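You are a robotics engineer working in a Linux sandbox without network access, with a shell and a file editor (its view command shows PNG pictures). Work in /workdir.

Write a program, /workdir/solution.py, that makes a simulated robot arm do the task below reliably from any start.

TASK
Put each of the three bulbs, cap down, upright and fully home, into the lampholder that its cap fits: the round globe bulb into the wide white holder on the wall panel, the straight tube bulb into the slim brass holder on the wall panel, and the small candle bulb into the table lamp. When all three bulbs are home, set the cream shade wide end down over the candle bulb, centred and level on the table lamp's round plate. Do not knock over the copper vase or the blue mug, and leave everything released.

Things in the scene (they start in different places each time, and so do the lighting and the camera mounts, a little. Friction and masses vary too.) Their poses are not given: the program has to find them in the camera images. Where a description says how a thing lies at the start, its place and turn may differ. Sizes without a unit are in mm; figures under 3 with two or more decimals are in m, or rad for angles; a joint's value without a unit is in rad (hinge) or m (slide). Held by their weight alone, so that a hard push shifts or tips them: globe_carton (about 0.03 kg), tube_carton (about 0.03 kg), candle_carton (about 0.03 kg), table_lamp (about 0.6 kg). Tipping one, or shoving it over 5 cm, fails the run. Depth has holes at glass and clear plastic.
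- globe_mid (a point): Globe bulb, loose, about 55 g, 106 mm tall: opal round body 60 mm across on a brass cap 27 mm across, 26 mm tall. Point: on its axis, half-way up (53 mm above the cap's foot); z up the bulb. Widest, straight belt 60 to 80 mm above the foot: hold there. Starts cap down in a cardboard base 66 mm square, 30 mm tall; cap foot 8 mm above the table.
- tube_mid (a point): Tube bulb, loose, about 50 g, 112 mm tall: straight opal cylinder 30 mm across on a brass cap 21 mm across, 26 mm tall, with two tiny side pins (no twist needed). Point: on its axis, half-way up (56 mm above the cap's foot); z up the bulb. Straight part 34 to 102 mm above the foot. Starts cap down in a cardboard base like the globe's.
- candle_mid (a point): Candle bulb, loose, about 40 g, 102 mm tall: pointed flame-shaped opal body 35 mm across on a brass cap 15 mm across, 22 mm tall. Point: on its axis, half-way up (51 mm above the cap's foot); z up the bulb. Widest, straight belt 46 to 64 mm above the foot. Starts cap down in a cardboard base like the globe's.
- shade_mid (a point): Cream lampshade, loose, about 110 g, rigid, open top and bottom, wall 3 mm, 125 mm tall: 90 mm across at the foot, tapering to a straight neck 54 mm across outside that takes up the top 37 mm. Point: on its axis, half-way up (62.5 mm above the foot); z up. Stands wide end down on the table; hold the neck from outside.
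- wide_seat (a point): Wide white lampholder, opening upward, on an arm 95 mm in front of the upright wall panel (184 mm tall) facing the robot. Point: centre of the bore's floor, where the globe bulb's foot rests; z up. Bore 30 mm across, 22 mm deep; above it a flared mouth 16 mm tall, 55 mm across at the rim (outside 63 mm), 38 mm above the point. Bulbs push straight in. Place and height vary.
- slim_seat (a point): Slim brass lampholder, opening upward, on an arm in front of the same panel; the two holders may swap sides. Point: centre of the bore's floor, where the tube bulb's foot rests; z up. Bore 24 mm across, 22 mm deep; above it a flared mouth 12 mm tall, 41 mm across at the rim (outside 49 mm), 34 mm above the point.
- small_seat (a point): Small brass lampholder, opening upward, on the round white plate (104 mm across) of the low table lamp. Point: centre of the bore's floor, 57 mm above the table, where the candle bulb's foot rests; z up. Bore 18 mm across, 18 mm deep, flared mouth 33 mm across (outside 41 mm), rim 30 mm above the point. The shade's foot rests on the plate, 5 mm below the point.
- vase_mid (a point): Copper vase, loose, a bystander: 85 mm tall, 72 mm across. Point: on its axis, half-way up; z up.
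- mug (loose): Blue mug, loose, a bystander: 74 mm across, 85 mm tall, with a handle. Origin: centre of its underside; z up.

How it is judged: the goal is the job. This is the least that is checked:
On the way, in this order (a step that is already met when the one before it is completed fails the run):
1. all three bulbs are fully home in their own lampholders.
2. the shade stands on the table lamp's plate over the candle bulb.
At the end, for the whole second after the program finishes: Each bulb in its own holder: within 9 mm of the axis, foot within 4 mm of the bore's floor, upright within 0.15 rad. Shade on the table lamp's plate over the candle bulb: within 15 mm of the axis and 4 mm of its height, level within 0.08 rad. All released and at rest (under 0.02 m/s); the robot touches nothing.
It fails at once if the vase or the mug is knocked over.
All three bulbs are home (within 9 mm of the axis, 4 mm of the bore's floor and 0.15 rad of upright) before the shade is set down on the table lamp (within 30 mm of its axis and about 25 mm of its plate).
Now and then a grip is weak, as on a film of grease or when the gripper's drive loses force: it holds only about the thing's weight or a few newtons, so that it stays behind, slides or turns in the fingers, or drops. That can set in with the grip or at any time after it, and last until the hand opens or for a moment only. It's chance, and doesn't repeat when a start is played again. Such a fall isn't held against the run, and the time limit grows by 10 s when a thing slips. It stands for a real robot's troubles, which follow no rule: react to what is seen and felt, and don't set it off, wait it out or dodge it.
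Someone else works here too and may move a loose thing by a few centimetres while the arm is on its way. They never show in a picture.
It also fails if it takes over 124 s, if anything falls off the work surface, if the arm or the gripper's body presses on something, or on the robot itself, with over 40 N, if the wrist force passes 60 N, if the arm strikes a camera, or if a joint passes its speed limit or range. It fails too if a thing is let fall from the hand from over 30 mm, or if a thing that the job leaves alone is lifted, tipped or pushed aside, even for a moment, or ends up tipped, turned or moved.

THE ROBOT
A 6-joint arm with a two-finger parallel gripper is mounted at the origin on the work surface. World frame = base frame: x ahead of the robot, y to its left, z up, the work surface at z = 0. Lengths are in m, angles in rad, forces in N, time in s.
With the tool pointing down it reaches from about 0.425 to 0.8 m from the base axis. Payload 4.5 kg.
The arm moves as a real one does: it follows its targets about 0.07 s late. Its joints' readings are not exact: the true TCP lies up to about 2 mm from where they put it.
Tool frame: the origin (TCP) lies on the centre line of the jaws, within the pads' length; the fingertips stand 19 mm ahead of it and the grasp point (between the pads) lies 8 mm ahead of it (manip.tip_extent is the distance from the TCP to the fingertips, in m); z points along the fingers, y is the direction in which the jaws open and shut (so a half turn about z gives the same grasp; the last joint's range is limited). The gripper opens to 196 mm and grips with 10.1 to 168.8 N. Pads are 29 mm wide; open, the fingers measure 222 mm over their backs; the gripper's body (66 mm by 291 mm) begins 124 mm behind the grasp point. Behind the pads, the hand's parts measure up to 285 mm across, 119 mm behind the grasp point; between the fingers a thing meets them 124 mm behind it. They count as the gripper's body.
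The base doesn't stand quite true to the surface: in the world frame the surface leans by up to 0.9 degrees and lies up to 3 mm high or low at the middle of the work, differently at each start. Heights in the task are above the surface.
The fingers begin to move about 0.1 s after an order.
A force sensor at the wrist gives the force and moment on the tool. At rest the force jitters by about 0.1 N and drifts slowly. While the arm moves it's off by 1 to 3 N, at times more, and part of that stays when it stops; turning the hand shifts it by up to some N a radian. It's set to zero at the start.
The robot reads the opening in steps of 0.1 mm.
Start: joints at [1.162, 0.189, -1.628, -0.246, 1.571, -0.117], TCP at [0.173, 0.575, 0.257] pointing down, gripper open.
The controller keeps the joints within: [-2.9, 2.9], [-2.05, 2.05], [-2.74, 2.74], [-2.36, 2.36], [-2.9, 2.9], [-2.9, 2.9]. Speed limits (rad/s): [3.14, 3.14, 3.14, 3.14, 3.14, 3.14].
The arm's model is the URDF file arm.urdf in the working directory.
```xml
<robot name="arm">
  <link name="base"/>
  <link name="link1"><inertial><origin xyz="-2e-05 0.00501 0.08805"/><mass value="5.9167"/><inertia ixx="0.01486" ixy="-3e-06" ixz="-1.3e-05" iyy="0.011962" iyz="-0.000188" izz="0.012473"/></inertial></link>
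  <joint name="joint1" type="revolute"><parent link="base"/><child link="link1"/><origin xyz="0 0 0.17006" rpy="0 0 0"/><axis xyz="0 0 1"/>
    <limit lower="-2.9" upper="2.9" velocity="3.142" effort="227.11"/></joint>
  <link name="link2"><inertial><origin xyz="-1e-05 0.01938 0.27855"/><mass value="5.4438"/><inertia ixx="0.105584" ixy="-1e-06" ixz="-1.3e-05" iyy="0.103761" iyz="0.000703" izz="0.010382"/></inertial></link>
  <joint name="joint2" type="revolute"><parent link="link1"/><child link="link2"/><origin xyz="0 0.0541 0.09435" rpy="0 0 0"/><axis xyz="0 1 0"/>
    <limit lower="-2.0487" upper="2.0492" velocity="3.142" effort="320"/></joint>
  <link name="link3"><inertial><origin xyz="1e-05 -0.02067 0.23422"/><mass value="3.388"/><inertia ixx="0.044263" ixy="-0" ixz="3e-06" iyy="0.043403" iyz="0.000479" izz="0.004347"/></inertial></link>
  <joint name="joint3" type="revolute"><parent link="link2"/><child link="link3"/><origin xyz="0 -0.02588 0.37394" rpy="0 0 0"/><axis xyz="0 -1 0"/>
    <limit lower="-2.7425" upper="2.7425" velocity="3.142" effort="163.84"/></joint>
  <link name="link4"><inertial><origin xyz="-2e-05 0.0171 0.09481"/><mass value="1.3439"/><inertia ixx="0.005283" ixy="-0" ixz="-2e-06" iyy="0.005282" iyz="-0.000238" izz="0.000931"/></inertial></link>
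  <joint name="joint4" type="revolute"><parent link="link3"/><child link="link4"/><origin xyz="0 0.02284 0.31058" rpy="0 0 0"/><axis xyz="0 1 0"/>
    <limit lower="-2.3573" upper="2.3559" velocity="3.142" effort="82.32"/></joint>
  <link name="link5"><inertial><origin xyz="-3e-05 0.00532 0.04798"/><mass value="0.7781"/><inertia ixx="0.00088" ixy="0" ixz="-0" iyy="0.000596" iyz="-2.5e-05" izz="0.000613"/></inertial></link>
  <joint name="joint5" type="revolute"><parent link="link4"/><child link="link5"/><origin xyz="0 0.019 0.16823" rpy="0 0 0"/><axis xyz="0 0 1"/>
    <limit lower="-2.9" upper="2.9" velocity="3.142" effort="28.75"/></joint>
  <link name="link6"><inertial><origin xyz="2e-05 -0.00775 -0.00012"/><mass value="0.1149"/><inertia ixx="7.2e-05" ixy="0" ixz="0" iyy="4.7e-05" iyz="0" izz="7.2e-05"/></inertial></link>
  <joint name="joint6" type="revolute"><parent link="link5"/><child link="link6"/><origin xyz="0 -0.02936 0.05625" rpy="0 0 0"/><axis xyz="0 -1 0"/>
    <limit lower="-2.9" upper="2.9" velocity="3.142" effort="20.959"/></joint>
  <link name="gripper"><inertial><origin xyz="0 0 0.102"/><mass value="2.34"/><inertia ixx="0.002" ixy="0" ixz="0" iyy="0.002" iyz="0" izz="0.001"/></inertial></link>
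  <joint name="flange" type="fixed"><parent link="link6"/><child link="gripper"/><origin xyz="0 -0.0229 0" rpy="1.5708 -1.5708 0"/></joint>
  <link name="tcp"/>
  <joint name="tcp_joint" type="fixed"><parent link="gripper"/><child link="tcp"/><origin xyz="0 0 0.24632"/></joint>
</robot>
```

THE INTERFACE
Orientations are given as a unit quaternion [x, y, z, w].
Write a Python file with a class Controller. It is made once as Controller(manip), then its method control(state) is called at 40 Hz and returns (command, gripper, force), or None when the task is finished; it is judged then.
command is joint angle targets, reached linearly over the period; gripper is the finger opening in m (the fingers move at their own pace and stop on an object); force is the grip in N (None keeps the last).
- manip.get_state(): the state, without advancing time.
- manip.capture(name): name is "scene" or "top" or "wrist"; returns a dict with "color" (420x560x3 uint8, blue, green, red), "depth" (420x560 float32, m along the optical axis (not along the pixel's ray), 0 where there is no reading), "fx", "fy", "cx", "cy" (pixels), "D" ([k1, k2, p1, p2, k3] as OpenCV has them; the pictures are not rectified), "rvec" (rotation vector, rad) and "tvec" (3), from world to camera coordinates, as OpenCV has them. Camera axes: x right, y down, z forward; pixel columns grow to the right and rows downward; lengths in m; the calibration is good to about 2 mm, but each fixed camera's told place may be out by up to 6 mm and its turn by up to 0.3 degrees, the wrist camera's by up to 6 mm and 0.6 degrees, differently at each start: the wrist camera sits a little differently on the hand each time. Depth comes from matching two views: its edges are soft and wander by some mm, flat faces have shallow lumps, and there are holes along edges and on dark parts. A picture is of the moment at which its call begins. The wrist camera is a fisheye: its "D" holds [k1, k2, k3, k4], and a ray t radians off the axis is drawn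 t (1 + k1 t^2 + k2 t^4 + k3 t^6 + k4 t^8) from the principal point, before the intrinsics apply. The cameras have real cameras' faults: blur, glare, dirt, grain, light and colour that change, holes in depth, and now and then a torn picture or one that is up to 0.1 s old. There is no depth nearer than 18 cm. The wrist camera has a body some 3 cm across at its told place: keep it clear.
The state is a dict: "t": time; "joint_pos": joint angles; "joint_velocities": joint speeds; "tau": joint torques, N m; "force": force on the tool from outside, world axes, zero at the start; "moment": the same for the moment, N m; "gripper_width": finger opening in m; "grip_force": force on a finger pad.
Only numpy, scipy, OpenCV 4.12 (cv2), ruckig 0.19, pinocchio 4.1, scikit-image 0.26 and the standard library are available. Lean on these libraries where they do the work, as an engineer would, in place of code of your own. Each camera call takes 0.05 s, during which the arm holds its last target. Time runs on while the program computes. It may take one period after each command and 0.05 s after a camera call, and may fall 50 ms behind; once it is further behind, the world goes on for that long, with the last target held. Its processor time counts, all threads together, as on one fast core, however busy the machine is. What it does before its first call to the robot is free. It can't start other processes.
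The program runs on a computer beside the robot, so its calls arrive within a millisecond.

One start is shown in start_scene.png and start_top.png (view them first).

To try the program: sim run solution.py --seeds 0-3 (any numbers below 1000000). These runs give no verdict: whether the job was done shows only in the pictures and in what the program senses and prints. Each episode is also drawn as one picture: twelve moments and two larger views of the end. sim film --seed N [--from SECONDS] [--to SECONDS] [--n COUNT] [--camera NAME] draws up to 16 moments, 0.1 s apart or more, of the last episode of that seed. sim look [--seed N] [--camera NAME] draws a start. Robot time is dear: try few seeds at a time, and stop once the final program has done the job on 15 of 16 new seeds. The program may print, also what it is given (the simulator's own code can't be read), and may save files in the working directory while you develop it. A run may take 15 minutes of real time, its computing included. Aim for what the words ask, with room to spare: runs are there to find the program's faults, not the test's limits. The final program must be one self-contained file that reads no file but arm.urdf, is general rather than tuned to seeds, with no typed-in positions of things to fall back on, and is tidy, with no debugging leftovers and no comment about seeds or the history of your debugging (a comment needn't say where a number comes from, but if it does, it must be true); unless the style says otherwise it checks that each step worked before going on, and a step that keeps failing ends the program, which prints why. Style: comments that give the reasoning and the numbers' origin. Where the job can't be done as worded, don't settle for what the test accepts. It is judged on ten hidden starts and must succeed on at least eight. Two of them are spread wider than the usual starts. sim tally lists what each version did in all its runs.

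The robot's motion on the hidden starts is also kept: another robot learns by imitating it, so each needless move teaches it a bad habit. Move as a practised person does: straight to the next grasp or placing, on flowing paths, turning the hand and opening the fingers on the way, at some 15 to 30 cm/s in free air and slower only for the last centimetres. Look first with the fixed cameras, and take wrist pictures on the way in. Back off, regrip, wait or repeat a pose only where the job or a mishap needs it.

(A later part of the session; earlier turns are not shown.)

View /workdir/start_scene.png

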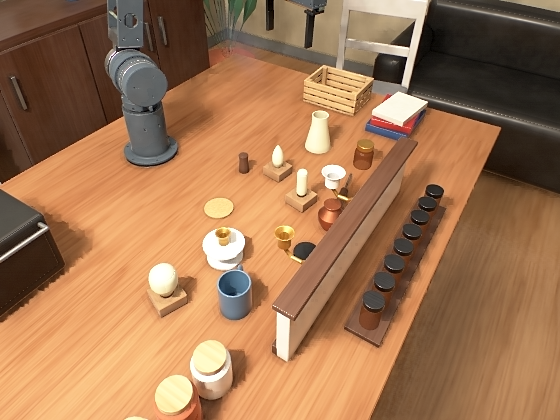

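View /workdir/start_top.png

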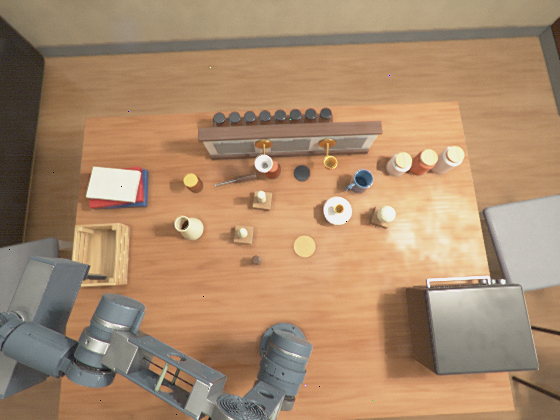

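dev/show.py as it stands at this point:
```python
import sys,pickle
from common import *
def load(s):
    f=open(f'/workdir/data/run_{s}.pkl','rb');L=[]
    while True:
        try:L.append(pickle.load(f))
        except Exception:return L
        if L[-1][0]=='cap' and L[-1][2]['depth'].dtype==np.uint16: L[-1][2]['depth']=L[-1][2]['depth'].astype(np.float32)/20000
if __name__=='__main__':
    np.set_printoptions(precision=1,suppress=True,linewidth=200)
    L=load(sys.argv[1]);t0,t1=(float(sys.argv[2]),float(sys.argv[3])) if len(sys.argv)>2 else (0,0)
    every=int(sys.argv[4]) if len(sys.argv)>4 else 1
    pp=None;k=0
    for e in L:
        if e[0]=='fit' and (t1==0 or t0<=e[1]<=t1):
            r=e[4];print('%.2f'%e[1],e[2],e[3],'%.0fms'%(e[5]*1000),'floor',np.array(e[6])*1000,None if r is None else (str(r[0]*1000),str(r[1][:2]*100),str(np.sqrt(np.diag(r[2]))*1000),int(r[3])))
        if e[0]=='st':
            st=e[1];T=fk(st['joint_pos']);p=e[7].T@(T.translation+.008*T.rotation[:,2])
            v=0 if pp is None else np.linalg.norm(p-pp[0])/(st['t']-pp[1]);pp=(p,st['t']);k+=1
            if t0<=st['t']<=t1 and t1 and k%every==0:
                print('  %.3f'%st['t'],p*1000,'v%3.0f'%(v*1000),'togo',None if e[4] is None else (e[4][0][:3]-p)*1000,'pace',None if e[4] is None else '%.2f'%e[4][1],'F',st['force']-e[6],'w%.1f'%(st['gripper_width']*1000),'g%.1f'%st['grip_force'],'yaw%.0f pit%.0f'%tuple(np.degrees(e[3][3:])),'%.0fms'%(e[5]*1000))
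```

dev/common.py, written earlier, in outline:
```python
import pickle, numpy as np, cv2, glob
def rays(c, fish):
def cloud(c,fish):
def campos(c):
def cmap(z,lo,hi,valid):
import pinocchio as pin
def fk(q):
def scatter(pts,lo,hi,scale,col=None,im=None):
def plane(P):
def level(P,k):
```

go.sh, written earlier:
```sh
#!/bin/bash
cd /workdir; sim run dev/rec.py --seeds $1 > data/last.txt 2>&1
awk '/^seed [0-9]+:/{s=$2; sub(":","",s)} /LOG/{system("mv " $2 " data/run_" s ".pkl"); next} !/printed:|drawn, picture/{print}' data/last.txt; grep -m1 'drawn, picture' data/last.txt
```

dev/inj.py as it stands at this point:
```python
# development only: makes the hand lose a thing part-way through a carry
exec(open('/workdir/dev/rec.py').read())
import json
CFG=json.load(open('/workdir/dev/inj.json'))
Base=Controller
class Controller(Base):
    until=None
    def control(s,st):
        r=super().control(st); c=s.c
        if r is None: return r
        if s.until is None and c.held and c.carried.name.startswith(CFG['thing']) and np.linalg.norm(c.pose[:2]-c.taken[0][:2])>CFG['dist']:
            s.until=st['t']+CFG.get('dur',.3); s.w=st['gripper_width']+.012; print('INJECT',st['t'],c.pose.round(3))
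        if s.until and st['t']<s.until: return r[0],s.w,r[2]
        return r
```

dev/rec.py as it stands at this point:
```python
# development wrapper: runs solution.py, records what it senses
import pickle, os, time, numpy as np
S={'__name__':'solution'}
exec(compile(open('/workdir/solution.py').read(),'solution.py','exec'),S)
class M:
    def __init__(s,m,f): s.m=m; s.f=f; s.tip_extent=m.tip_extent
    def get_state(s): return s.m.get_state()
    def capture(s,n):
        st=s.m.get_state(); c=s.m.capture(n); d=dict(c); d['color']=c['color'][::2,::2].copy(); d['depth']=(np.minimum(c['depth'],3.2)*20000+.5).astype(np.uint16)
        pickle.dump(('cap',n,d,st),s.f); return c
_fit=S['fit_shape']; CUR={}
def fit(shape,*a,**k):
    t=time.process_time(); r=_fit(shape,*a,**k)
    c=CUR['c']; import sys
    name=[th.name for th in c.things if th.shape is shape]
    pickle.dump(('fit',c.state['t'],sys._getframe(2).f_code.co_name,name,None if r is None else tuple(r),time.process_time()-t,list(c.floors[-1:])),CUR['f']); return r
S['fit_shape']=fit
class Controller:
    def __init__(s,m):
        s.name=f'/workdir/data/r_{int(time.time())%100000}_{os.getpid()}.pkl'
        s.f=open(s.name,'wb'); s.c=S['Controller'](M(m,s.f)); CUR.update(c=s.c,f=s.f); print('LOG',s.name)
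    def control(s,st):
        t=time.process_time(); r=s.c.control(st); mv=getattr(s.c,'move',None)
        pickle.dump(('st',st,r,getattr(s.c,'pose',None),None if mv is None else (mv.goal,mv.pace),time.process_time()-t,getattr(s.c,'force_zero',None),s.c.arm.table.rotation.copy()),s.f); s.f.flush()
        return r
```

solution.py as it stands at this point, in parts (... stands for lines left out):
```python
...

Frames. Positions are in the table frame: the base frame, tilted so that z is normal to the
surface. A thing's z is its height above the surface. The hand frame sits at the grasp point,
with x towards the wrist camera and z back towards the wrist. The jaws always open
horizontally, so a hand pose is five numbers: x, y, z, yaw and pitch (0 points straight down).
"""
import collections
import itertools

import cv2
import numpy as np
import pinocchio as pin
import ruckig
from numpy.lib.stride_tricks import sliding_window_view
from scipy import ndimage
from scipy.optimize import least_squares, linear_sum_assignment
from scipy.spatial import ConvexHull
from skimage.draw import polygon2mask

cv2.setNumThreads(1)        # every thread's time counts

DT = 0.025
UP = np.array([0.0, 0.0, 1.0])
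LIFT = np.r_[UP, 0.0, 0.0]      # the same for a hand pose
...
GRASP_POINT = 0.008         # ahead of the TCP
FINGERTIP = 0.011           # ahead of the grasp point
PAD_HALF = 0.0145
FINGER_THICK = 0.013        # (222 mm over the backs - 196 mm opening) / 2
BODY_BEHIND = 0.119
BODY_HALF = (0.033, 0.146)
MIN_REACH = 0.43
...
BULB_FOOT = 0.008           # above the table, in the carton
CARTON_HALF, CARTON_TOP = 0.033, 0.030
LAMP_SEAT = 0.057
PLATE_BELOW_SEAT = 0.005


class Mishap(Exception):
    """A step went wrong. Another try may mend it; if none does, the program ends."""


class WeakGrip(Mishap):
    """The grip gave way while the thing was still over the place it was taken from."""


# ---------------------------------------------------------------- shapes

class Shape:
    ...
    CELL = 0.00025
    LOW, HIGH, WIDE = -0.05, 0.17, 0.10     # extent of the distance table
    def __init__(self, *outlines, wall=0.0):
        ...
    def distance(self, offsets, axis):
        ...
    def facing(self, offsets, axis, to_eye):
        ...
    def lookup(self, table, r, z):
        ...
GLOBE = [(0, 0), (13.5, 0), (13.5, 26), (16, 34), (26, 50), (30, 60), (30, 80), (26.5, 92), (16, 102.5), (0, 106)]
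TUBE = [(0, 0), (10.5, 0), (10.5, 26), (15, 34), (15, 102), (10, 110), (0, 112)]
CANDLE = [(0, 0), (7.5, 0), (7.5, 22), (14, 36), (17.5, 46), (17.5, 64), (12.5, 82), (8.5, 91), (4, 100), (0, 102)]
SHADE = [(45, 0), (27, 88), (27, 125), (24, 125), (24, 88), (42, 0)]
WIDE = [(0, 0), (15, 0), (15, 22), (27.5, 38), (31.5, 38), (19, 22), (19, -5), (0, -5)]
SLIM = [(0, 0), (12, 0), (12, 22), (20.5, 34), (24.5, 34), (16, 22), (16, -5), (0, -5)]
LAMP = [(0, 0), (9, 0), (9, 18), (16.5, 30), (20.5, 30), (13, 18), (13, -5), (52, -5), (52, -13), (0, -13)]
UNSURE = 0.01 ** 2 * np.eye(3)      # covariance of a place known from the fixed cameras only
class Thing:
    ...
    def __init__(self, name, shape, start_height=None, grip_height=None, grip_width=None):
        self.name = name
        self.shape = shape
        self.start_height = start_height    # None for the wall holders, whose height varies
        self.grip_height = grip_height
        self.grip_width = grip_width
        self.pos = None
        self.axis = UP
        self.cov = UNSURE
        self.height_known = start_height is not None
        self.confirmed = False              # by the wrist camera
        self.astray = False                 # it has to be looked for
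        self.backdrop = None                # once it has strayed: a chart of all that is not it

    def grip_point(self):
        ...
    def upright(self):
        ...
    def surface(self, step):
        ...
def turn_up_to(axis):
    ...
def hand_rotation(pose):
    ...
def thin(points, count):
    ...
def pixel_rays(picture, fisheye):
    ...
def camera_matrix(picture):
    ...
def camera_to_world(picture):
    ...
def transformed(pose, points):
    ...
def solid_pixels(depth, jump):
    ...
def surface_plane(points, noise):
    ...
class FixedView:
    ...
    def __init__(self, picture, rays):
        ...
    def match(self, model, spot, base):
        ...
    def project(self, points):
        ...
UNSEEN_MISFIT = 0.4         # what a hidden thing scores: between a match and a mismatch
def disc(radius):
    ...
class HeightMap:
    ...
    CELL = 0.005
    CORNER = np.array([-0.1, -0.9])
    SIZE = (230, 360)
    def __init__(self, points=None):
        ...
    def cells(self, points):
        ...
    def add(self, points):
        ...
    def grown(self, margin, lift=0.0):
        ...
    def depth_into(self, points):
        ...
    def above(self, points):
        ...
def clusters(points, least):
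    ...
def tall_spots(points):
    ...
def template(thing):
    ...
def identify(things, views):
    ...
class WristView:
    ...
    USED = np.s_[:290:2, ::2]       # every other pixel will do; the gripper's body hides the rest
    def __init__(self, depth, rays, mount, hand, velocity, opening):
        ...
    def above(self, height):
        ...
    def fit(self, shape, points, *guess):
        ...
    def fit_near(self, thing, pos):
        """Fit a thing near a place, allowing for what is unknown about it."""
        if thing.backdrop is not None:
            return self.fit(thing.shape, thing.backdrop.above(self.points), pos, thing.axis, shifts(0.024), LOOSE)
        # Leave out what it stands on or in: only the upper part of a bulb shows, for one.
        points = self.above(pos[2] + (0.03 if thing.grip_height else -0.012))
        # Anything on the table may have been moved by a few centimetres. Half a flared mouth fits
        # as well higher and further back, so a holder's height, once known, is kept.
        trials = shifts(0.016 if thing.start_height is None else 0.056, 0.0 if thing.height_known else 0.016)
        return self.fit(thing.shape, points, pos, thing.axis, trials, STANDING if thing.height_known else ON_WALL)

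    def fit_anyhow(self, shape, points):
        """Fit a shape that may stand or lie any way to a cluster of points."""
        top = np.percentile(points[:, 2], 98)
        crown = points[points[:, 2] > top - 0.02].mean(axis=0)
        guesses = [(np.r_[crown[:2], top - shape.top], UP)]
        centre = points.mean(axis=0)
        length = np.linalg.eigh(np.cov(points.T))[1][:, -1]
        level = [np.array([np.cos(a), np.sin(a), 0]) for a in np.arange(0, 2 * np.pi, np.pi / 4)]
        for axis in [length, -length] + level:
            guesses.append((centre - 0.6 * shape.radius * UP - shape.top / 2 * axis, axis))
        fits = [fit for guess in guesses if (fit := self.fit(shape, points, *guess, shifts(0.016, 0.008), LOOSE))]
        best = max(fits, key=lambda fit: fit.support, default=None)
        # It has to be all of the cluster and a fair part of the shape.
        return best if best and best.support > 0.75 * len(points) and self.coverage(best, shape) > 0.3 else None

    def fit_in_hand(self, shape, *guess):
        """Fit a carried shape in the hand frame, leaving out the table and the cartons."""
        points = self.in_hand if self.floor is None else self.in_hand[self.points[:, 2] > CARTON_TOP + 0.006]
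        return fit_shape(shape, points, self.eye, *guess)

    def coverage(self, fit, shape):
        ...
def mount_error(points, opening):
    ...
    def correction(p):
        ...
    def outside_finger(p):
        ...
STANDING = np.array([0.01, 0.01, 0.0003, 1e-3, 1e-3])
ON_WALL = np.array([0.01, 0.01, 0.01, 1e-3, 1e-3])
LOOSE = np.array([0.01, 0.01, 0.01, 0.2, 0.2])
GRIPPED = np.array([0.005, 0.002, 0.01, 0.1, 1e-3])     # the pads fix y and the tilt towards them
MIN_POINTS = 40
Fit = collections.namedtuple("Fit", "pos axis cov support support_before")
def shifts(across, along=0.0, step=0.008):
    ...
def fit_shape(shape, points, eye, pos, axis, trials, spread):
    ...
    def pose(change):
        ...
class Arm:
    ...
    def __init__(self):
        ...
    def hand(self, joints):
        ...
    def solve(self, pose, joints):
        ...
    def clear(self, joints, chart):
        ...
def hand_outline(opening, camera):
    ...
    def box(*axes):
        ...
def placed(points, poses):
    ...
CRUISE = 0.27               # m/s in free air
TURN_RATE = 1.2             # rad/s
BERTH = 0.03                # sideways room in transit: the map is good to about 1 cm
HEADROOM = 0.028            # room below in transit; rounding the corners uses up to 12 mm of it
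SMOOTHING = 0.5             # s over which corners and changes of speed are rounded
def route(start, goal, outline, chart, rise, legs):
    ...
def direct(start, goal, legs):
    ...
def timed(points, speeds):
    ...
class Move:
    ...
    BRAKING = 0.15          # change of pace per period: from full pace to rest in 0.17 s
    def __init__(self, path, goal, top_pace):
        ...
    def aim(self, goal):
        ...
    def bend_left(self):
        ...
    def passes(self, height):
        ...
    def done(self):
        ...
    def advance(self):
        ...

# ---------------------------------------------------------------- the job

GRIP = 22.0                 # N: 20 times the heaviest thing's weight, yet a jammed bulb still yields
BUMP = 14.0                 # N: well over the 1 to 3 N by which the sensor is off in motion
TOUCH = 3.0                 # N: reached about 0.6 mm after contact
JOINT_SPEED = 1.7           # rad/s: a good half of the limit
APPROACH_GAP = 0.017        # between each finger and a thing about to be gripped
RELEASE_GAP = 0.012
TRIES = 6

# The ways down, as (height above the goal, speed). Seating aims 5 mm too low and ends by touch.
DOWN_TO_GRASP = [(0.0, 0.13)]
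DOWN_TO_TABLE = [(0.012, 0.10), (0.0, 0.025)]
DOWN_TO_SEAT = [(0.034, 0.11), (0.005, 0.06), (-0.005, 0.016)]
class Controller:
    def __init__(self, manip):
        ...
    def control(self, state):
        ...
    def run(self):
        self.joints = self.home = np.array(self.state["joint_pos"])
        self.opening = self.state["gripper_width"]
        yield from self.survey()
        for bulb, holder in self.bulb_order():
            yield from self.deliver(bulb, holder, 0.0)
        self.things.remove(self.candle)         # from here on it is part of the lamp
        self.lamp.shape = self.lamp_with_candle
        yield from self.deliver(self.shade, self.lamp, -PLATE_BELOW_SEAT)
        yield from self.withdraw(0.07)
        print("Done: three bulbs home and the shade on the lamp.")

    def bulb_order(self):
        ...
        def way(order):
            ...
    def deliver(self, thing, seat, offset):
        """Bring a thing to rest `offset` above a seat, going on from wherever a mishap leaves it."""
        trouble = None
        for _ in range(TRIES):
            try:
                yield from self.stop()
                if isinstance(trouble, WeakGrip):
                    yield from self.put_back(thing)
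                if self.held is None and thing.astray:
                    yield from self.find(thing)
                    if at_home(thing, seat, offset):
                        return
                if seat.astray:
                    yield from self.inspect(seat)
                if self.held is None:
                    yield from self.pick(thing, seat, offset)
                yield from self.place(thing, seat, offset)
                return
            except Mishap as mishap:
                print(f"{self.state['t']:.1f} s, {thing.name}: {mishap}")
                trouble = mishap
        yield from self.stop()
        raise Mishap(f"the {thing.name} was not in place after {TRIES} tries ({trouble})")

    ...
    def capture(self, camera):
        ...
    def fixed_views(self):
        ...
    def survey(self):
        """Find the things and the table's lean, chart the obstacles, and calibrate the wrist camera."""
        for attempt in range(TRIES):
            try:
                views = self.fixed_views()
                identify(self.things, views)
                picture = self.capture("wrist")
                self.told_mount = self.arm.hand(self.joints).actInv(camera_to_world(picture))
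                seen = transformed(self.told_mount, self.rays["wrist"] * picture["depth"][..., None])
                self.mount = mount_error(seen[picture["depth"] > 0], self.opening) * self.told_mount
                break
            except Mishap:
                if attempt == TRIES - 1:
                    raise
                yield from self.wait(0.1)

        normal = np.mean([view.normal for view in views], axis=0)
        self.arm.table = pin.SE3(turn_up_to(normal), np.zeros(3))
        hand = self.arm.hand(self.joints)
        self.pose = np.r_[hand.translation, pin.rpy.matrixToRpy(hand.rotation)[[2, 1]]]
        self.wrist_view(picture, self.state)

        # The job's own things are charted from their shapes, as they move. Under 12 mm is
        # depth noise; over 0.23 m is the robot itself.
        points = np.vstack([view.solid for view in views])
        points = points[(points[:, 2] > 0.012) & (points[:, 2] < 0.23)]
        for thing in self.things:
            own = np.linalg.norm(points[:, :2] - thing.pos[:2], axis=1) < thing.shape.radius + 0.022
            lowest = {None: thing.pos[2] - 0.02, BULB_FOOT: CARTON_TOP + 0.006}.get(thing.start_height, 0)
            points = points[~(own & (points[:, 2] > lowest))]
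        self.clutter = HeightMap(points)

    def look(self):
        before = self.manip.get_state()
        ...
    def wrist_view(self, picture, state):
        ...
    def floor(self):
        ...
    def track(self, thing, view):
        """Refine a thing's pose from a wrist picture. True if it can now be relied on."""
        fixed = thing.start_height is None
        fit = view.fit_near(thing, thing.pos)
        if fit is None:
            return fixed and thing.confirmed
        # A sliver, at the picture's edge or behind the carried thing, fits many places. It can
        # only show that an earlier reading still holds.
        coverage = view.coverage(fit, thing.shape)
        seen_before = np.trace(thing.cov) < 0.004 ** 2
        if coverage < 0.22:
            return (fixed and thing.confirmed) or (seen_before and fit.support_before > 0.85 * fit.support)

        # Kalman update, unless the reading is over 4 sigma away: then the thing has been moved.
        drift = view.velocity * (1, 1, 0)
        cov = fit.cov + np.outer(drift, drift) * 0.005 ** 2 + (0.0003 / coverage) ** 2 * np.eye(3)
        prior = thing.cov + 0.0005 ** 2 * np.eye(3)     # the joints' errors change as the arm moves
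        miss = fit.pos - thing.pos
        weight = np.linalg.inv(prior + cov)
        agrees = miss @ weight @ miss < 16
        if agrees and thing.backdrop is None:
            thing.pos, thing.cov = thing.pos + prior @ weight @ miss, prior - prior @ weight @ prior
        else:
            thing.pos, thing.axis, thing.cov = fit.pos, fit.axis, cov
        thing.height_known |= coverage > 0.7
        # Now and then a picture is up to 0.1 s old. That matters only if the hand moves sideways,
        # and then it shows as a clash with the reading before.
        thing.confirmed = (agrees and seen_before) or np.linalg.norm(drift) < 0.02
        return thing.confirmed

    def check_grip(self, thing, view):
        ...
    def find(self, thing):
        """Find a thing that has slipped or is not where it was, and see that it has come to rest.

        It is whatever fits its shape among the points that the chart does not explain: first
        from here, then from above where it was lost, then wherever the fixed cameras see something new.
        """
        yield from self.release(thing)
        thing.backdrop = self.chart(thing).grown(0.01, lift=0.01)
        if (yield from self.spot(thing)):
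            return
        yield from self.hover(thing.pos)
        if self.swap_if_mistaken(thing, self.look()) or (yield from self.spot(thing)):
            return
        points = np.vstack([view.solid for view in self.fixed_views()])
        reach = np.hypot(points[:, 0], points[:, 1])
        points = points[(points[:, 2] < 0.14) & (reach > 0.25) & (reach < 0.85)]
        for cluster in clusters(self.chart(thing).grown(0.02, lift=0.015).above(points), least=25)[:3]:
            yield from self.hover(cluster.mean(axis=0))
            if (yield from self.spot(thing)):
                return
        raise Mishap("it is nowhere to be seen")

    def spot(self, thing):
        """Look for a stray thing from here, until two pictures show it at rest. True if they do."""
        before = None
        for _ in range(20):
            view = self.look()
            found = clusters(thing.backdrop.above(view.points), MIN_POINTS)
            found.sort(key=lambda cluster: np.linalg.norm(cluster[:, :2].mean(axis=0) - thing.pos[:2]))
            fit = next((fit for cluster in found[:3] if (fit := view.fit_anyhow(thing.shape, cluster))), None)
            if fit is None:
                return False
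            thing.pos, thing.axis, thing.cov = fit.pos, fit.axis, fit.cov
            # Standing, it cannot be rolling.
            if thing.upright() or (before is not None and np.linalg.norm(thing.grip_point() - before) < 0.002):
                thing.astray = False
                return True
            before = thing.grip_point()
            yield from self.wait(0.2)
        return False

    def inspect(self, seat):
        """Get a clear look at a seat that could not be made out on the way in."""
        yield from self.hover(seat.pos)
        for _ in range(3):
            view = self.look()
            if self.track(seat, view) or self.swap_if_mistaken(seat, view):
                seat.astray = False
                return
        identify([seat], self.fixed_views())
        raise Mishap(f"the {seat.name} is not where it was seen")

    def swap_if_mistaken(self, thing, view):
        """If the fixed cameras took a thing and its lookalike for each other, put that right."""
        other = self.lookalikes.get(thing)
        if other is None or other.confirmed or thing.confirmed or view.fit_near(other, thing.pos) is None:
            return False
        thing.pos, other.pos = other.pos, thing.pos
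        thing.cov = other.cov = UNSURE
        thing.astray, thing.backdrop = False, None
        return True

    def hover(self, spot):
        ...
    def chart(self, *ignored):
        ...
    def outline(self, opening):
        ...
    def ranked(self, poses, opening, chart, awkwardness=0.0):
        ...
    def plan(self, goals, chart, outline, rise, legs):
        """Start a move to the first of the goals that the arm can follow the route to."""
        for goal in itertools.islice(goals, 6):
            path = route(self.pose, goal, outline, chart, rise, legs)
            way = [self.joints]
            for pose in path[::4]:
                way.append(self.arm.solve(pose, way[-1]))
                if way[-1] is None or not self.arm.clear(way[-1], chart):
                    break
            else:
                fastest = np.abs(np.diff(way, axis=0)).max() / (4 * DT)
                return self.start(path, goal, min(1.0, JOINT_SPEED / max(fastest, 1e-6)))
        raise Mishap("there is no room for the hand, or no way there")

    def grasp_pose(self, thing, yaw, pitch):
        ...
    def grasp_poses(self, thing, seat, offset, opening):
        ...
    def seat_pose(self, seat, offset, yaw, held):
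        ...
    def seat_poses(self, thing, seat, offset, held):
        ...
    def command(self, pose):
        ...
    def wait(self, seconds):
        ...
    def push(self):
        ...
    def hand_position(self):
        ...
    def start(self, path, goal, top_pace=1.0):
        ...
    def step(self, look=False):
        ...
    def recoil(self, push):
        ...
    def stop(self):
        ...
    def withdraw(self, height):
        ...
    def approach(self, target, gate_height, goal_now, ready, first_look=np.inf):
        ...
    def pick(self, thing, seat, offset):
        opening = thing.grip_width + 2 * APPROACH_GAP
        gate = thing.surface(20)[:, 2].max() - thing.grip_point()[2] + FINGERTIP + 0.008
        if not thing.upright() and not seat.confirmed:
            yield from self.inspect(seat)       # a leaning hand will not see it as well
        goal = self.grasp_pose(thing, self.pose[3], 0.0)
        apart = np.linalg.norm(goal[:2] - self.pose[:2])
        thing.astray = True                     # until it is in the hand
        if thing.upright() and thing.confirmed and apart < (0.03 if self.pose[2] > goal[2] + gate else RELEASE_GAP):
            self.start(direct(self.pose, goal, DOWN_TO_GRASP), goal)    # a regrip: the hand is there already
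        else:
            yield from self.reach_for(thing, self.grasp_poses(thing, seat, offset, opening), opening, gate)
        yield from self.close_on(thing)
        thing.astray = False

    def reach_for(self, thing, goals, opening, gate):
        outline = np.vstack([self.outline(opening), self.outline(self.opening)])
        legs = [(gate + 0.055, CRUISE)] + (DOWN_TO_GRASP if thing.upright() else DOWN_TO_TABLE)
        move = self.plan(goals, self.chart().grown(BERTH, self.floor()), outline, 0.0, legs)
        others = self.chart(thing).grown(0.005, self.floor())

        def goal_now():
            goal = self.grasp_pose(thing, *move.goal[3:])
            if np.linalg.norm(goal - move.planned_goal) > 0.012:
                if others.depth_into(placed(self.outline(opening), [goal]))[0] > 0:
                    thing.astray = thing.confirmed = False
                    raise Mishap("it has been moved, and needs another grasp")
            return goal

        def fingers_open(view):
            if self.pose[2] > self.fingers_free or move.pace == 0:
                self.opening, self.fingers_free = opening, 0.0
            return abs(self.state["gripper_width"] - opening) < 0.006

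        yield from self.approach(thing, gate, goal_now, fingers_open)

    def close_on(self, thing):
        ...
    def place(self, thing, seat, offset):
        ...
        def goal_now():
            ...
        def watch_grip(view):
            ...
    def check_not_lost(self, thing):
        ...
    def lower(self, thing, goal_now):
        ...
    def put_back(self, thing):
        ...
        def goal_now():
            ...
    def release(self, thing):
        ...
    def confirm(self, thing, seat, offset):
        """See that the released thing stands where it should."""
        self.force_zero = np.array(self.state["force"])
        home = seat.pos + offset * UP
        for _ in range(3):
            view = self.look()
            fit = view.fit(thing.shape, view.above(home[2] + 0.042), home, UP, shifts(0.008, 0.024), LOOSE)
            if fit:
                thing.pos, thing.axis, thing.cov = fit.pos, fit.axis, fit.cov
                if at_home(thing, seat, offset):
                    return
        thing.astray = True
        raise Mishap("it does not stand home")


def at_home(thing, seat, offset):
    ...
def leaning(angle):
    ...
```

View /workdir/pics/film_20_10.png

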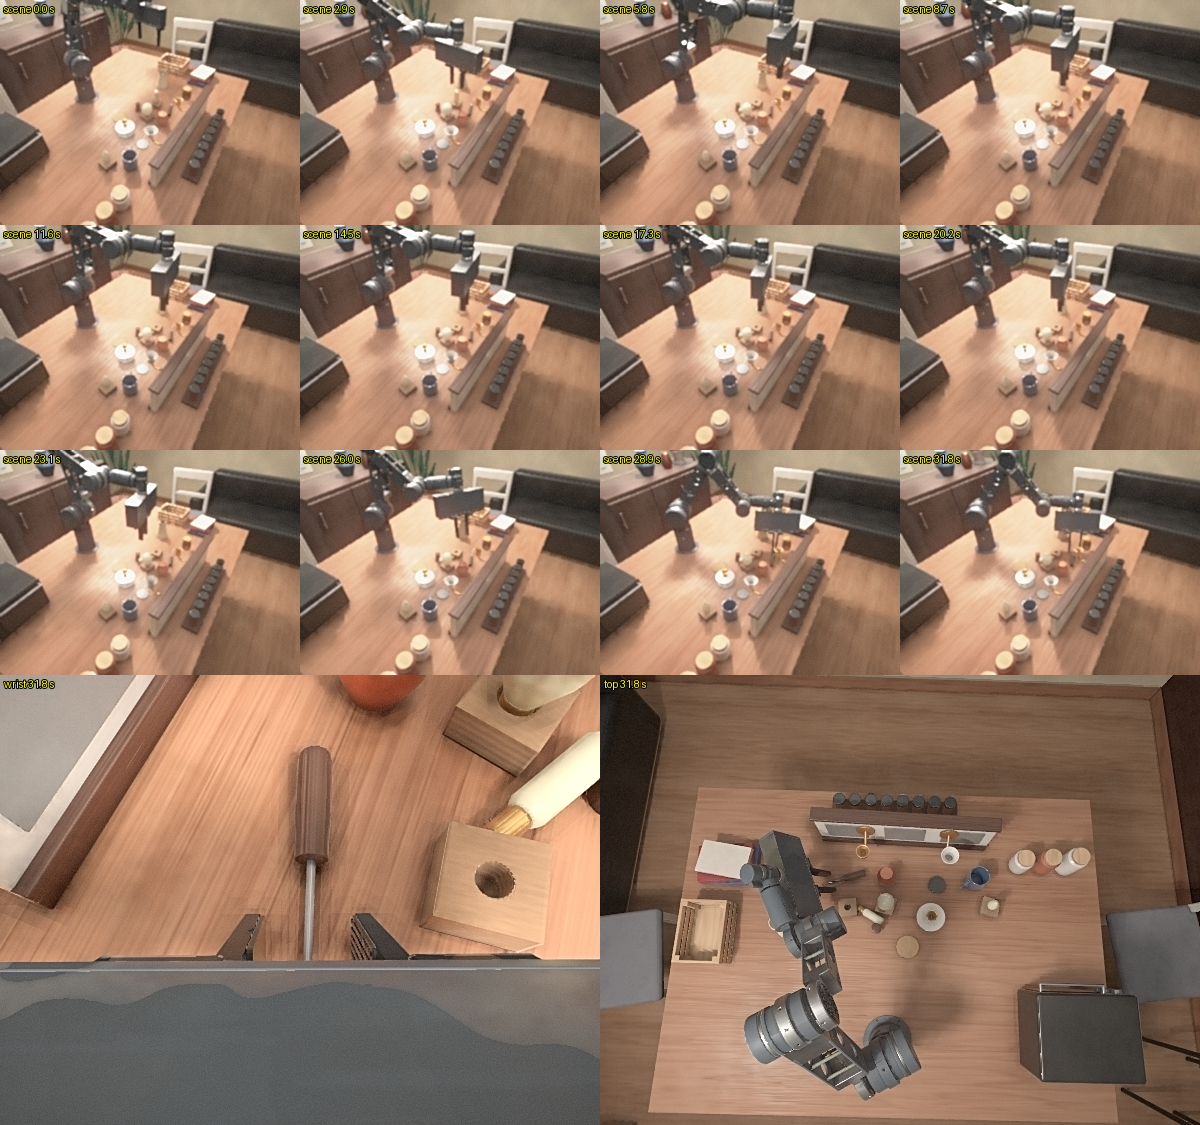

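```bash
cd /workdir; cp data/run_10.pkl data/run_d10.pkl; python3 - <<'E'
exec(open('dev/ed.py').read())
rep("        self.backdrop = None                # once it has strayed: a chart of all that is not it\n","        self.disturbed = False              # it has strayed, and may lean or lie\n")
rep("import ConvexHull","import ConvexHull, KDTree")
rep('''        if thing.backdrop is not None:
            return self.fit(thing.shape, thing.backdrop.above(self.points), pos, thing.axis, shifts(0.024), LOOSE)
''','''        if thing.disturbed:
            return self.fit_loose(thing.shape, pos, thing.axis, shifts(0.024))
''')
between("    def fit_anyhow(","    def fit_in_hand",'''    def fit_loose(self, shape, pos, axis, trials):
        """Fit a shape with its tilt free. If it stands, its foot may be in a holder (38 mm deep)."""
        lowest = pos[2] + 0.042 if axis[2] > 0.8 else 0.006
        return self.fit(shape, self.above(lowest), pos, axis, trials, LOOSE)

    def fit_anyhow(self, shape, cluster):
        """Fit a shape that may stand or lie any way to a cluster of points, or return None."""
        top = np.percentile(cluster[:, 2], 98)
        crown = cluster[cluster[:, 2] > top - 0.02].mean(axis=0)
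        guesses = [(np.r_[crown[:2], top - shape.top], UP)]
        centre = cluster.mean(axis=0) - 0.6 * shape.radius * UP
        length = np.linalg.eigh(np.cov(cluster.T))[1][:, -1]
        heading = np.arctan2(length[1], length[0])
        level = [np.array([np.cos(heading + a), np.sin(heading + a), 0]) for a in np.arange(8) * np.pi / 4]
        guesses += [(centre - shape.top / 2 * axis, axis) for axis in [length, -length] + level]

        best, best_score = None, 0.0
        for pos, axis in guesses:
            if (pos + shape.top / 2 * axis)[2] < 0.005:
                continue
            fit = self.fit_loose(shape, pos, axis, shifts(0.016, 0.008))
            fit = fit and self.fit_loose(shape, fit.pos, fit.axis, shifts(0.0))
            if fit is None:
                continue
            # It has to explain the cluster, stay out of the table, and not be seen through.
            surface = fit.pos + thin(shape.surface, 200) @ turn_up_to(fit.axis).T
            explained = np.mean(np.abs(shape.distance(cluster - fit.pos, fit.axis)) < 0.004)
            if explained < 0.6 or surface[:, 2].min() < -0.004 or self.coverage(fit, shape) < 0.3:
                continue
            score = fit.support * (1 - self.seen_through(surface) / 0.2)
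            if score > best_score:
                best, best_score = fit, score
        return best

    @functools.cached_property
    def sight_lines(self):
        lines = self.points - self.hand.act(self.eye)
        ranges = np.linalg.norm(lines, axis=1)
        return KDTree(lines / ranges[:, None], balanced_tree=False), ranges

    def seen_through(self, points):
        """The share of supposed surface points behind which the camera sees something else."""
        tree, ranges = self.sight_lines
        lines = points - self.hand.act(self.eye)
        expected = np.linalg.norm(lines, axis=1)
        gap, nearest = tree.query(lines / expected[:, None])
        return np.mean((gap < self.ray_step) & (ranges[nearest] > expected + 0.008))

''')
rep("import itertools","import functools\nimport itertools")
rep("if agrees and thing.backdrop is None:","if agrees and not thing.disturbed:")
rep("        thing.backdrop = self.chart(thing).grown(0.01, lift=0.01)\n","")
rep("        before = None\n        for _ in range(20):","        backdrop = self.chart(thing).grown(0.005, lift=0.01)\n        before = None\n        for _ in range(10):")
rep("clusters(thing.backdrop.above(view.points), MIN_POINTS)","clusters(backdrop.above(view.points), 2 * MIN_POINTS)")
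rep("found[:3] if (fit","found[:4] if (fit")
rep("            thing.pos, thing.axis, thing.cov = fit.pos, fit.axis, fit.cov\n            # Standing","            thing.pos, thing.axis, thing.cov, thing.disturbed = fit.pos, fit.axis, fit.cov, True\n            # Standing")
rep("thing.astray, thing.backdrop = False, None","thing.astray = False")
rep('''            view = self.look()
            fit = view.fit(thing.shape, view.above(home[2] + 0.042), home, UP, shifts(0.008, 0.024), LOOSE)
''','''            fit = self.look().fit_loose(thing.shape, home, UP, shifts(0.008, 0.024))
''')
save()
s=open('dev/rec.py').read()
s=s.replace("    name=[th.name","    f=sys._getframe(2);who=f.f_code.co_name\n    if who.startswith('fit_'): who=f.f_back.f_code.co_name\n    if who=='fit_anyhow': return r\n    name=[th.name").replace("sys._getframe(2).f_code.co_name","who")
s=s.replace("class Controller:","""_any=S['WristView'].fit_anyhow
def anyhow(v,shape,cl):
    r=_any(v,shape,cl);c=CUR['c']
    pickle.dump(('fit',c.state['t'],'anyhow',[str(cl.mean(0).round(3)),len(cl)],None if r is None else tuple(r),0,list(c.floors[-1:])),CUR['f']); return r
S['WristView'].fit_anyhow=anyhow
class Controller:""")
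open('dev/rec.py','w').write(s)
E
cat > dev/t7.py <<'E'
import sys,os,time;sys.path.insert(0,'/workdir');os.chdir('/workdir')
from show import load
from solution import *
np.set_printoptions(precision=2,suppress=True,linewidth=200)
class Mn:
    def get_state(s): return s.st
    def capture(s,n): return s.c[n]
def boot(seed):
    L=load(seed);caps=[e for e in L if e[0]=='cap']
    m=Mn();m.c={x[1]:x[2] for x in caps[:3]};m.st=caps[0][3];c=Controller(m);c.control(m.st)
    def view(t):
        e=min((e for e in caps if e[1]=='wrist'),key=lambda e:abs(e[3]['t']+.05-t));return c.wrist_view(e[2],e[3])
    return c,view,L
if __name__=='__main__':
    c,view,L=boot('d10');th=c.tube
    st=WristView.seen_through
    for t in (6.0,7.2,24.0,29.4):
        v=view(t);back=c.chart(th).grown(.005,lift=.01)
        for cl in clusters(back.above(v.points),80):
            log=[];WristView.seen_through=lambda s,p:(log.append(st(s,p)),log[-1])[1]
            t0=time.process_time();f=v.fit_anyhow(th.shape,cl);print(t,cl.mean(0)*1000,len(cl),f and (f.pos*1000,f.axis,f.support),np.array(log),'%.2f'%(time.process_time()-t0))
            if f: th.pos,th.axis=f.pos,f.axis
    c.pose=np.array([.5,.1,.2,0,0]);th.disturbed=True
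    for gap in (.017,.006): print(gap,[(np.degrees(p[3:])) for p in c.grasp_poses(th,c.slim,0,.03+2*gap)])
    for thing,seat,off in ((c.tube,c.slim,0),(c.globe,c.wide,0),(c.candle,c.lamp,0),(c.shade,c.lamp,-.005)):
        for lean in (15,30,45,60,75,90):
            l=np.radians(lean);print(thing.name,lean,sorted(int(round(np.degrees(p[3]))) for p in c.seat_poses(thing,seat,off,(-thing.grip_height*leaning(l),leaning(l)))))
    empty=HeightMap()
    for r in (.35,.42,.5,.58,.66,.74):
        row=[]
        for h in range(-180,180,20):
            ok=[a for a in (0,15,30,45,60) if next(c.ranked([np.array([r,0,.022,np.radians(h),-np.radians(a)])],.06,empty),None) is not None];row.append(max(ok,default=-1))
        print(r,row)
E
cd dev; OMP_NUM_THREADS=1 python3 t7.py
```

```text
24.0 [442.49  74.35  30.45] 415 (array([470.99, 128.02,   9.39]), array([-0.5 , -0.86,  0.14]), np.int64(569)) [0.07 0.2  0.08 0.11] 0.13
24.0 [557.46 230.41  13.67] 100 None [] 0.00
29.4 [446.    81.74  28.31] 869 (array([471.12, 125.47,   9.53]), array([-0.5 , -0.85,  0.13]), np.int64(1039)) [0.07] 0.14
29.4 [589.72 176.4   18.82] 377 None [] 0.14
0.017 []
0.006 []
tube bulb 15 [-150, -140, -130, -120, -110, -100, -90, -80, -70, -60, -50, -40, -30, -20, -10, 0, 10, 20, 30, 40, 50, 60, 70, 80, 90, 100, 110, 120, 130, 140, 150]
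tube bulb 30 [-150, -140, -130, -120, -110, -100, -90, -80, -70, -60, -50, -40, -30, -20, -10, 20, 30, 40, 50, 60, 70, 80, 90, 100, 110, 120, 130, 140, 150]
tube bulb 45 [-150, -140, -130, -120, -110, -100, -90, -80, -70, -60, -50, 70, 80, 90, 100, 110, 120, 130, 140, 150]
tube bulb 60 [-130, -120, -110, -100, -90, -80, -70, 80, 90, 100, 110, 120, 130, 140, 150]
tube bulb 75 [-100, -90, -80, 90, 100, 110, 120, 130]
tube bulb 90 [120]
globe bulb 15 [-150, -140, -130, -120, -110, -100, -90, -80, -70, -60, -50, -40, -30, -20, -10, 0, 10, 20, 30, 40, 50, 60, 70, 80, 90, 100, 110, 120, 130, 140]
globe bulb 30 [-150, -140, -130, -120, -110, -100, -90, -80, -70, -60, -50, 10, 20, 30, 40, 50, 60, 70, 80, 90, 100, 110, 120, 130, 140]
globe bulb 45 [-150, -140, -130, -120, -110, -100, -90, -80, 40, 50, 60, 70, 80, 90, 100, 110, 120, 130, 140]
globe bulb 60 [-150, -140, -130, -120, -110, -100, 60, 70, 80, 90, 100, 110, 120]
globe bulb 75 [-150, -130, -120, -110, 80, 90, 100]
globe bulb 90 []
candle bulb 15 [-150, -140, -130, -120, -110, -100, -90, -80, -70, -60, -50, -40, -30, -20, -10, 0, 10, 20, 30, 40, 50, 60, 70, 80, 90, 100, 110, 120, 130]
candle bulb 30 [-140, -130, -120, -110, -100, -90, -80, -70, -60, -50, -40, -30, -20, -10, 0, 10, 20, 30, 40, 50, 60, 70, 80, 90, 100, 110]
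candle bulb 45 [-140, -130, -120, -110, -100, -90, -80, -70, -60, -50, -40, -30, -20, -10, 0, 10, 20, 30, 40, 50, 60, 70, 80, 90, 100]
candle bulb 60 [-140, -130, -120, -110, -100, -90, -80, -30, 0, 50, 60, 70, 80, 90, 100]
candle bulb 75 [-140, -130, -120, -110, -100, -90, -80, 60, 70, 80, 90, 100]
candle bulb 90 [-140, -130, -120, -110]
shade 15 [-150, -140, -130, -120, -110, -100, -90, -80, -70, -60, -50, -40, -30, -20, -10, 0, 10, 20, 30, 40, 50, 60, 70, 80, 90, 100, 110, 120, 130]
shade 30 [-140, -130, -120, -110, -100, -90, -80, -70, -60, -50, -40, -30, -20, -10, 0, 10, 20, 30, 40, 50, 60, 70, 80, 90, 100, 110]
shade 45 [-140, -130, -120, -110, -100, -90, -80, -70, -60, -50, -40, -30, -20, -10, 0, 10, 20, 30, 40, 50, 60, 70, 80, 90, 100]
shade 60 [-140, -130, -120, -110, -100, -90, -80, -70, -60, -50, -40, -30, -20, -10, 0, 10, 20, 30, 40, 50, 60, 70, 80, 90, 100]
shade 75 [-140, -130, -120, -110, -100, -90, -80, 50, 60, 70, 80, 90, 100]
shade 90 [-140, -130, -120, -110, -100, -90, 60, 70, 80, 90, 100]
0.35 [-1, 15, 15, 15, -1, -1, -1, -1, -1, -1, -1, -1, -1, -1, -1, 15, 15, -1]
0.42 [-1, 15, 15, 15, 15, 15, 0, 0, 0, 0, 0, 0, 15, 15, 15, 15, 15, -1]
0.5 [-1, 15, 15, 15, 15, 15, 15, 15, 15, 15, 15, 15, 15, 15, 15, 15, 15, -1]
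0.58 [-1, 15, 15, 15, 15, 15, 15, 15, 15, 15, 15, 15, 15, 15, 15, 15, 15, -1]
0.66 [-1, 15, 15, 15, 15, 15, 15, 15, 15, 15, 15, 15, 15, 15, 15, 15, 15, -1]
0.74 [-1, 15, 15, 15, 15, 15, 15, 15, 15, 15, 15, 15, 15, 15, 15, 15, 15, -1]
```

```bash
cd /workdir/dev; cat > t8.py <<'E'
from t7 import *
from common import cmap
c,view,L=boot('d10');th=c.tube;v=view(29.4)
th.pos,th.axis=np.array([.4711,.1255,.0095]),np.array([-.5,-.856,.13]);th.disturbed=True
c.pose=np.array([.5,.1,.2,0,0]);ch=c.chart(th)
def im(ch): return cv2.resize(cmap(ch.heights,0,.13,ch.heights>0)[85:150,165:235],None,fx=10,fy=10,interpolation=0)
a=im(ch);w=HeightMap(v.points);b=im(w)
p=c.grasp_pose(th,np.arctan2(.856,.5),-.3);P=placed(hand_outline(.064,c.mount.translation),[p])[0]
for q in np.vstack([P[P[:,2]<.07],th.surface(30)]):
    ij=((q[:2]-ch.CORNER)/.005-(85,165))*10
    for x in(a,b):cv2.circle(x,(int(ij[1]),int(ij[0])),2,(255,255,255),-1)
cv2.imwrite('pics/t.png',np.hstack([a,b]))
empty=HeightMap()
for r in (.35,.42,.5,.58,.66,.74):
    row=[]
    for h in range(-180,180,20):
        ok=[a for a in (0,15,30,45,60) if next(c.ranked([np.array([r,0,.026,np.radians(h),-np.radians(a)])],.06,empty),None) is not None];row.append(max(ok,default=-1))
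    print(r,row)
E
OMP_NUM_THREADS=1 python3 t8.py
```

View /workdir/pics/t.png

```text
0.35 [-1, 30, 45, 60, 60, 60, -1, -1, -1, -1, -1, -1, -1, 60, 60, 45, 30, -1]
0.42 [-1, 30, 60, 60, 60, 60, 0, 0, 0, 0, 0, 0, 60, 60, 60, 45, 30, -1]
0.5 [-1, 30, 60, 60, 60, 60, 60, 15, 15, 15, 15, 30, 60, 60, 60, 60, 30, -1]
0.58 [-1, 30, 60, 60, 60, 60, 60, 30, 30, 15, 30, 45, 60, 60, 60, 60, 45, -1]
0.66 [-1, 30, 45, 60, 60, 60, 60, 45, 30, 30, 30, 45, 60, 60, 60, 45, 45, -1]
0.74 [-1, 15, 30, 45, 60, 60, 60, 45, 45, 30, 45, 45, 60, 60, 60, 30, 30, -1]
```

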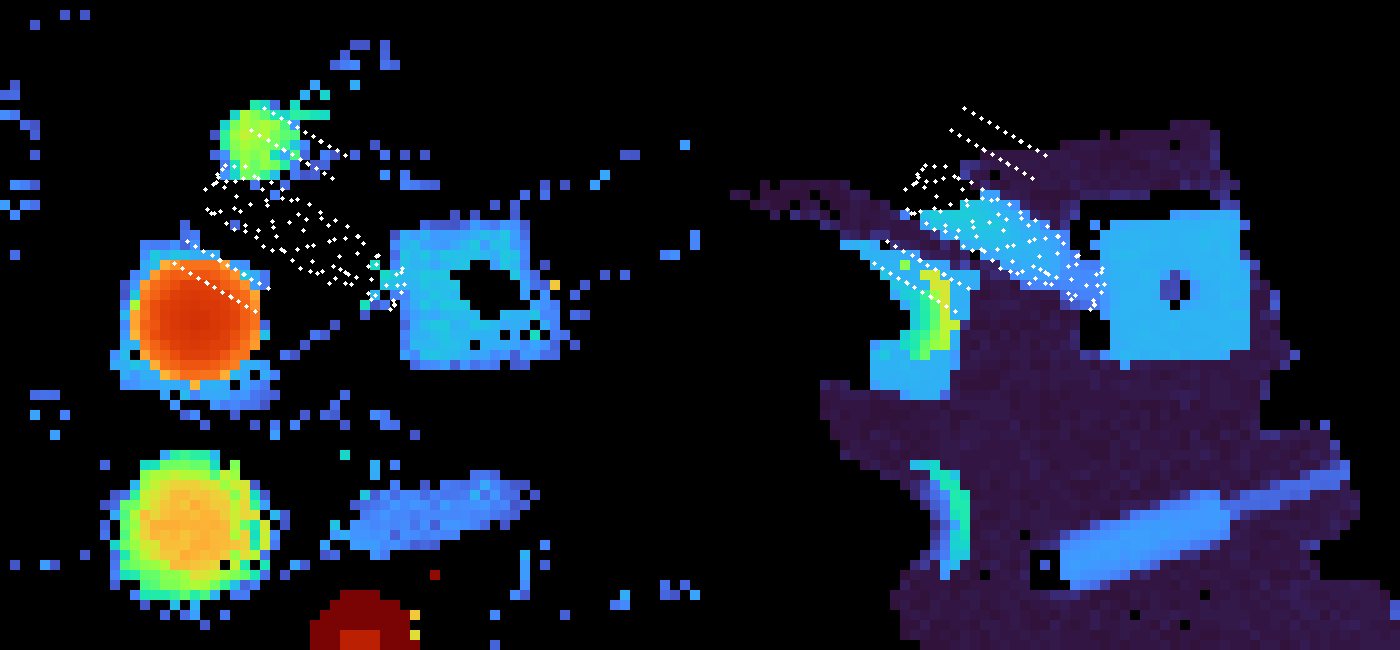

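```bash
cd /workdir; python3 - <<'E'
exec(open('dev/ed.py').read())
rep('''class WeakGrip(Mishap):''','''class NoRoom(Mishap):
    """No hand pose has room and can be reached. Trying again at once would not help."""


class WeakGrip(Mishap):''')
rep('raise Mishap("there is no room for the hand, or no way there")','raise NoRoom("there is no room for the hand, or no way there")')
rep('''        for bulb, holder in self.bulb_order():
            yield from self.deliver(bulb, holder, 0.0)
''','''        postponed = []
        for bulb, holder in self.bulb_order():
            try:
                yield from self.deliver(bulb, holder, 0.0)
            except NoRoom:
                if self.held:
                    raise
                print(f"The {bulb.name} is hemmed in; the other bulbs go first.")
                postponed.append((bulb, holder))
        for bulb, holder in postponed:
            yield from self.deliver(bulb, holder, 0.0)
''')
rep('''                return
            except Mishap as mishap:
                print(''','''                return
            except NoRoom:
                raise
            except Mishap as mishap:
                print(''')
rep('''        self.clutter = HeightMap(points)
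''','''        self.clutter = HeightMap(points)
        # Stray points from soft edges stand alone or in thin streaks; real things fill their cells.
        self.clutter.heights = np.minimum(self.clutter.heights, ndimage.rank_filter(self.clutter.heights, -4, size=3))
''')
rep('''                thing.astray = False
                return True
            before''','''                thing.astray = False
                self.rechart(view)
                return True
            before''')
rep('''    def inspect(self, seat):''','''    def rechart(self, view):
        """Bring the chart up to date where a wrist picture shows it: a falling bulb shifts cartons."""
        points = view.points
        for thing in self.things:
            points = points[thing.shape.distance(points - thing.pos, thing.axis) > 0.006]
        seen = HeightMap(points + UP).heights - 1
        # A cell that looks lower is trusted only for low clutter: the camera may see under an overhang.
        update = (seen > -0.5) & ((seen > self.clutter.heights) | (self.clutter.heights < 0.05))
        self.clutter.heights[update] = np.where(seen > 0.004, seen, 0)[update]

    def inspect(self, seat):''')
rep("APPROACH_GAP = 0.017        # between each finger and a thing about to be gripped","APPROACH_GAPS = 0.017, 0.008    # between each finger and a thing about to be gripped; less if cramped")
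rep("        opening = thing.grip_width + 2 * APPROACH_GAP\n","")
rep('''        thing.astray = True                     # until it is in the hand
''','''        thing.astray = True                     # until it is in the hand
''')
rep("self.reach_for(thing, self.grasp_poses(thing, seat, offset, opening), opening, gate)","self.reach_for(thing, seat, offset, gate)")
rep('''    def reach_for(self, thing, goals, opening, gate):
''','''    def reach_for(self, thing, seat, offset, gate):
        for gap in APPROACH_GAPS:
            opening = thing.grip_width + 2 * gap
            if goals := list(itertools.islice(self.grasp_poses(thing, seat, offset, opening), 4)):
                break
''')
save()
E
echo '{"thing":"tube","dist":0.13}' > dev/inj.json; dev/go.sh 5-6 inj;  echo '{"thing":"candle","dist":0.1}' > dev/inj.json; dev/go.sh 7 inj
```

```text
seed 5: ran (38.73 s, 0.4 s of it while the program computed)
  peaks (forces smoothed over 0.04 s; joint_speed as a share of its limit): {'wrist_N': 11.8, 'joint_speed': 0.56}
    1.6 s, globe bulb: the hand met something
    INJECT 12.3917 [ 0.582 -0.186  0.256  0.     0.   ]
    13.0 s, tube bulb: it has slipped out of the fingers
    Done: three bulbs home and the shade on the lamp.
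seed 6: ran (28.05 s, 0.75 s of it while the program computed)
  peaks (forces smoothed over 0.04 s; joint_speed as a share of its limit): {'wrist_N': 9.5, 'joint_speed': 0.34}
    INJECT 10.95 [ 0.599 -0.069  0.248  0.     0.   ]
    11.6 s, tube bulb: it has slipped out of the fingers
    The tube bulb is hemmed in; the other bulbs go first.
    16.8 s, candle bulb: the grip is weak
    Stopped: there is no room for the hand, or no way there
2 run
seed 5 drawn, picture: /workdir/pics/film_22_5.png
seed 7: ran (28.01 s, 0.66 s of it while the program computed)
  peaks (forces smoothed over 0.04 s; joint_speed as a share of its limit): {'wrist_N': 11.95, 'joint_speed': 0.39}
    2.0 s, candle bulb: the hand met something
    INJECT 5.9417 [ 0.418  0.097  0.192  0.    -0.004]
    6.6 s, candle bulb: it has slipped out of the fingers
    The candle bulb is hemmed in; the other bulbs go first.
    13.2 s, globe bulb: the grip is weak
    Stopped: there is no room for the hand, or no way there
1 run
seed 7 drawn, picture: /workdir/pics/film_23_7.png
```

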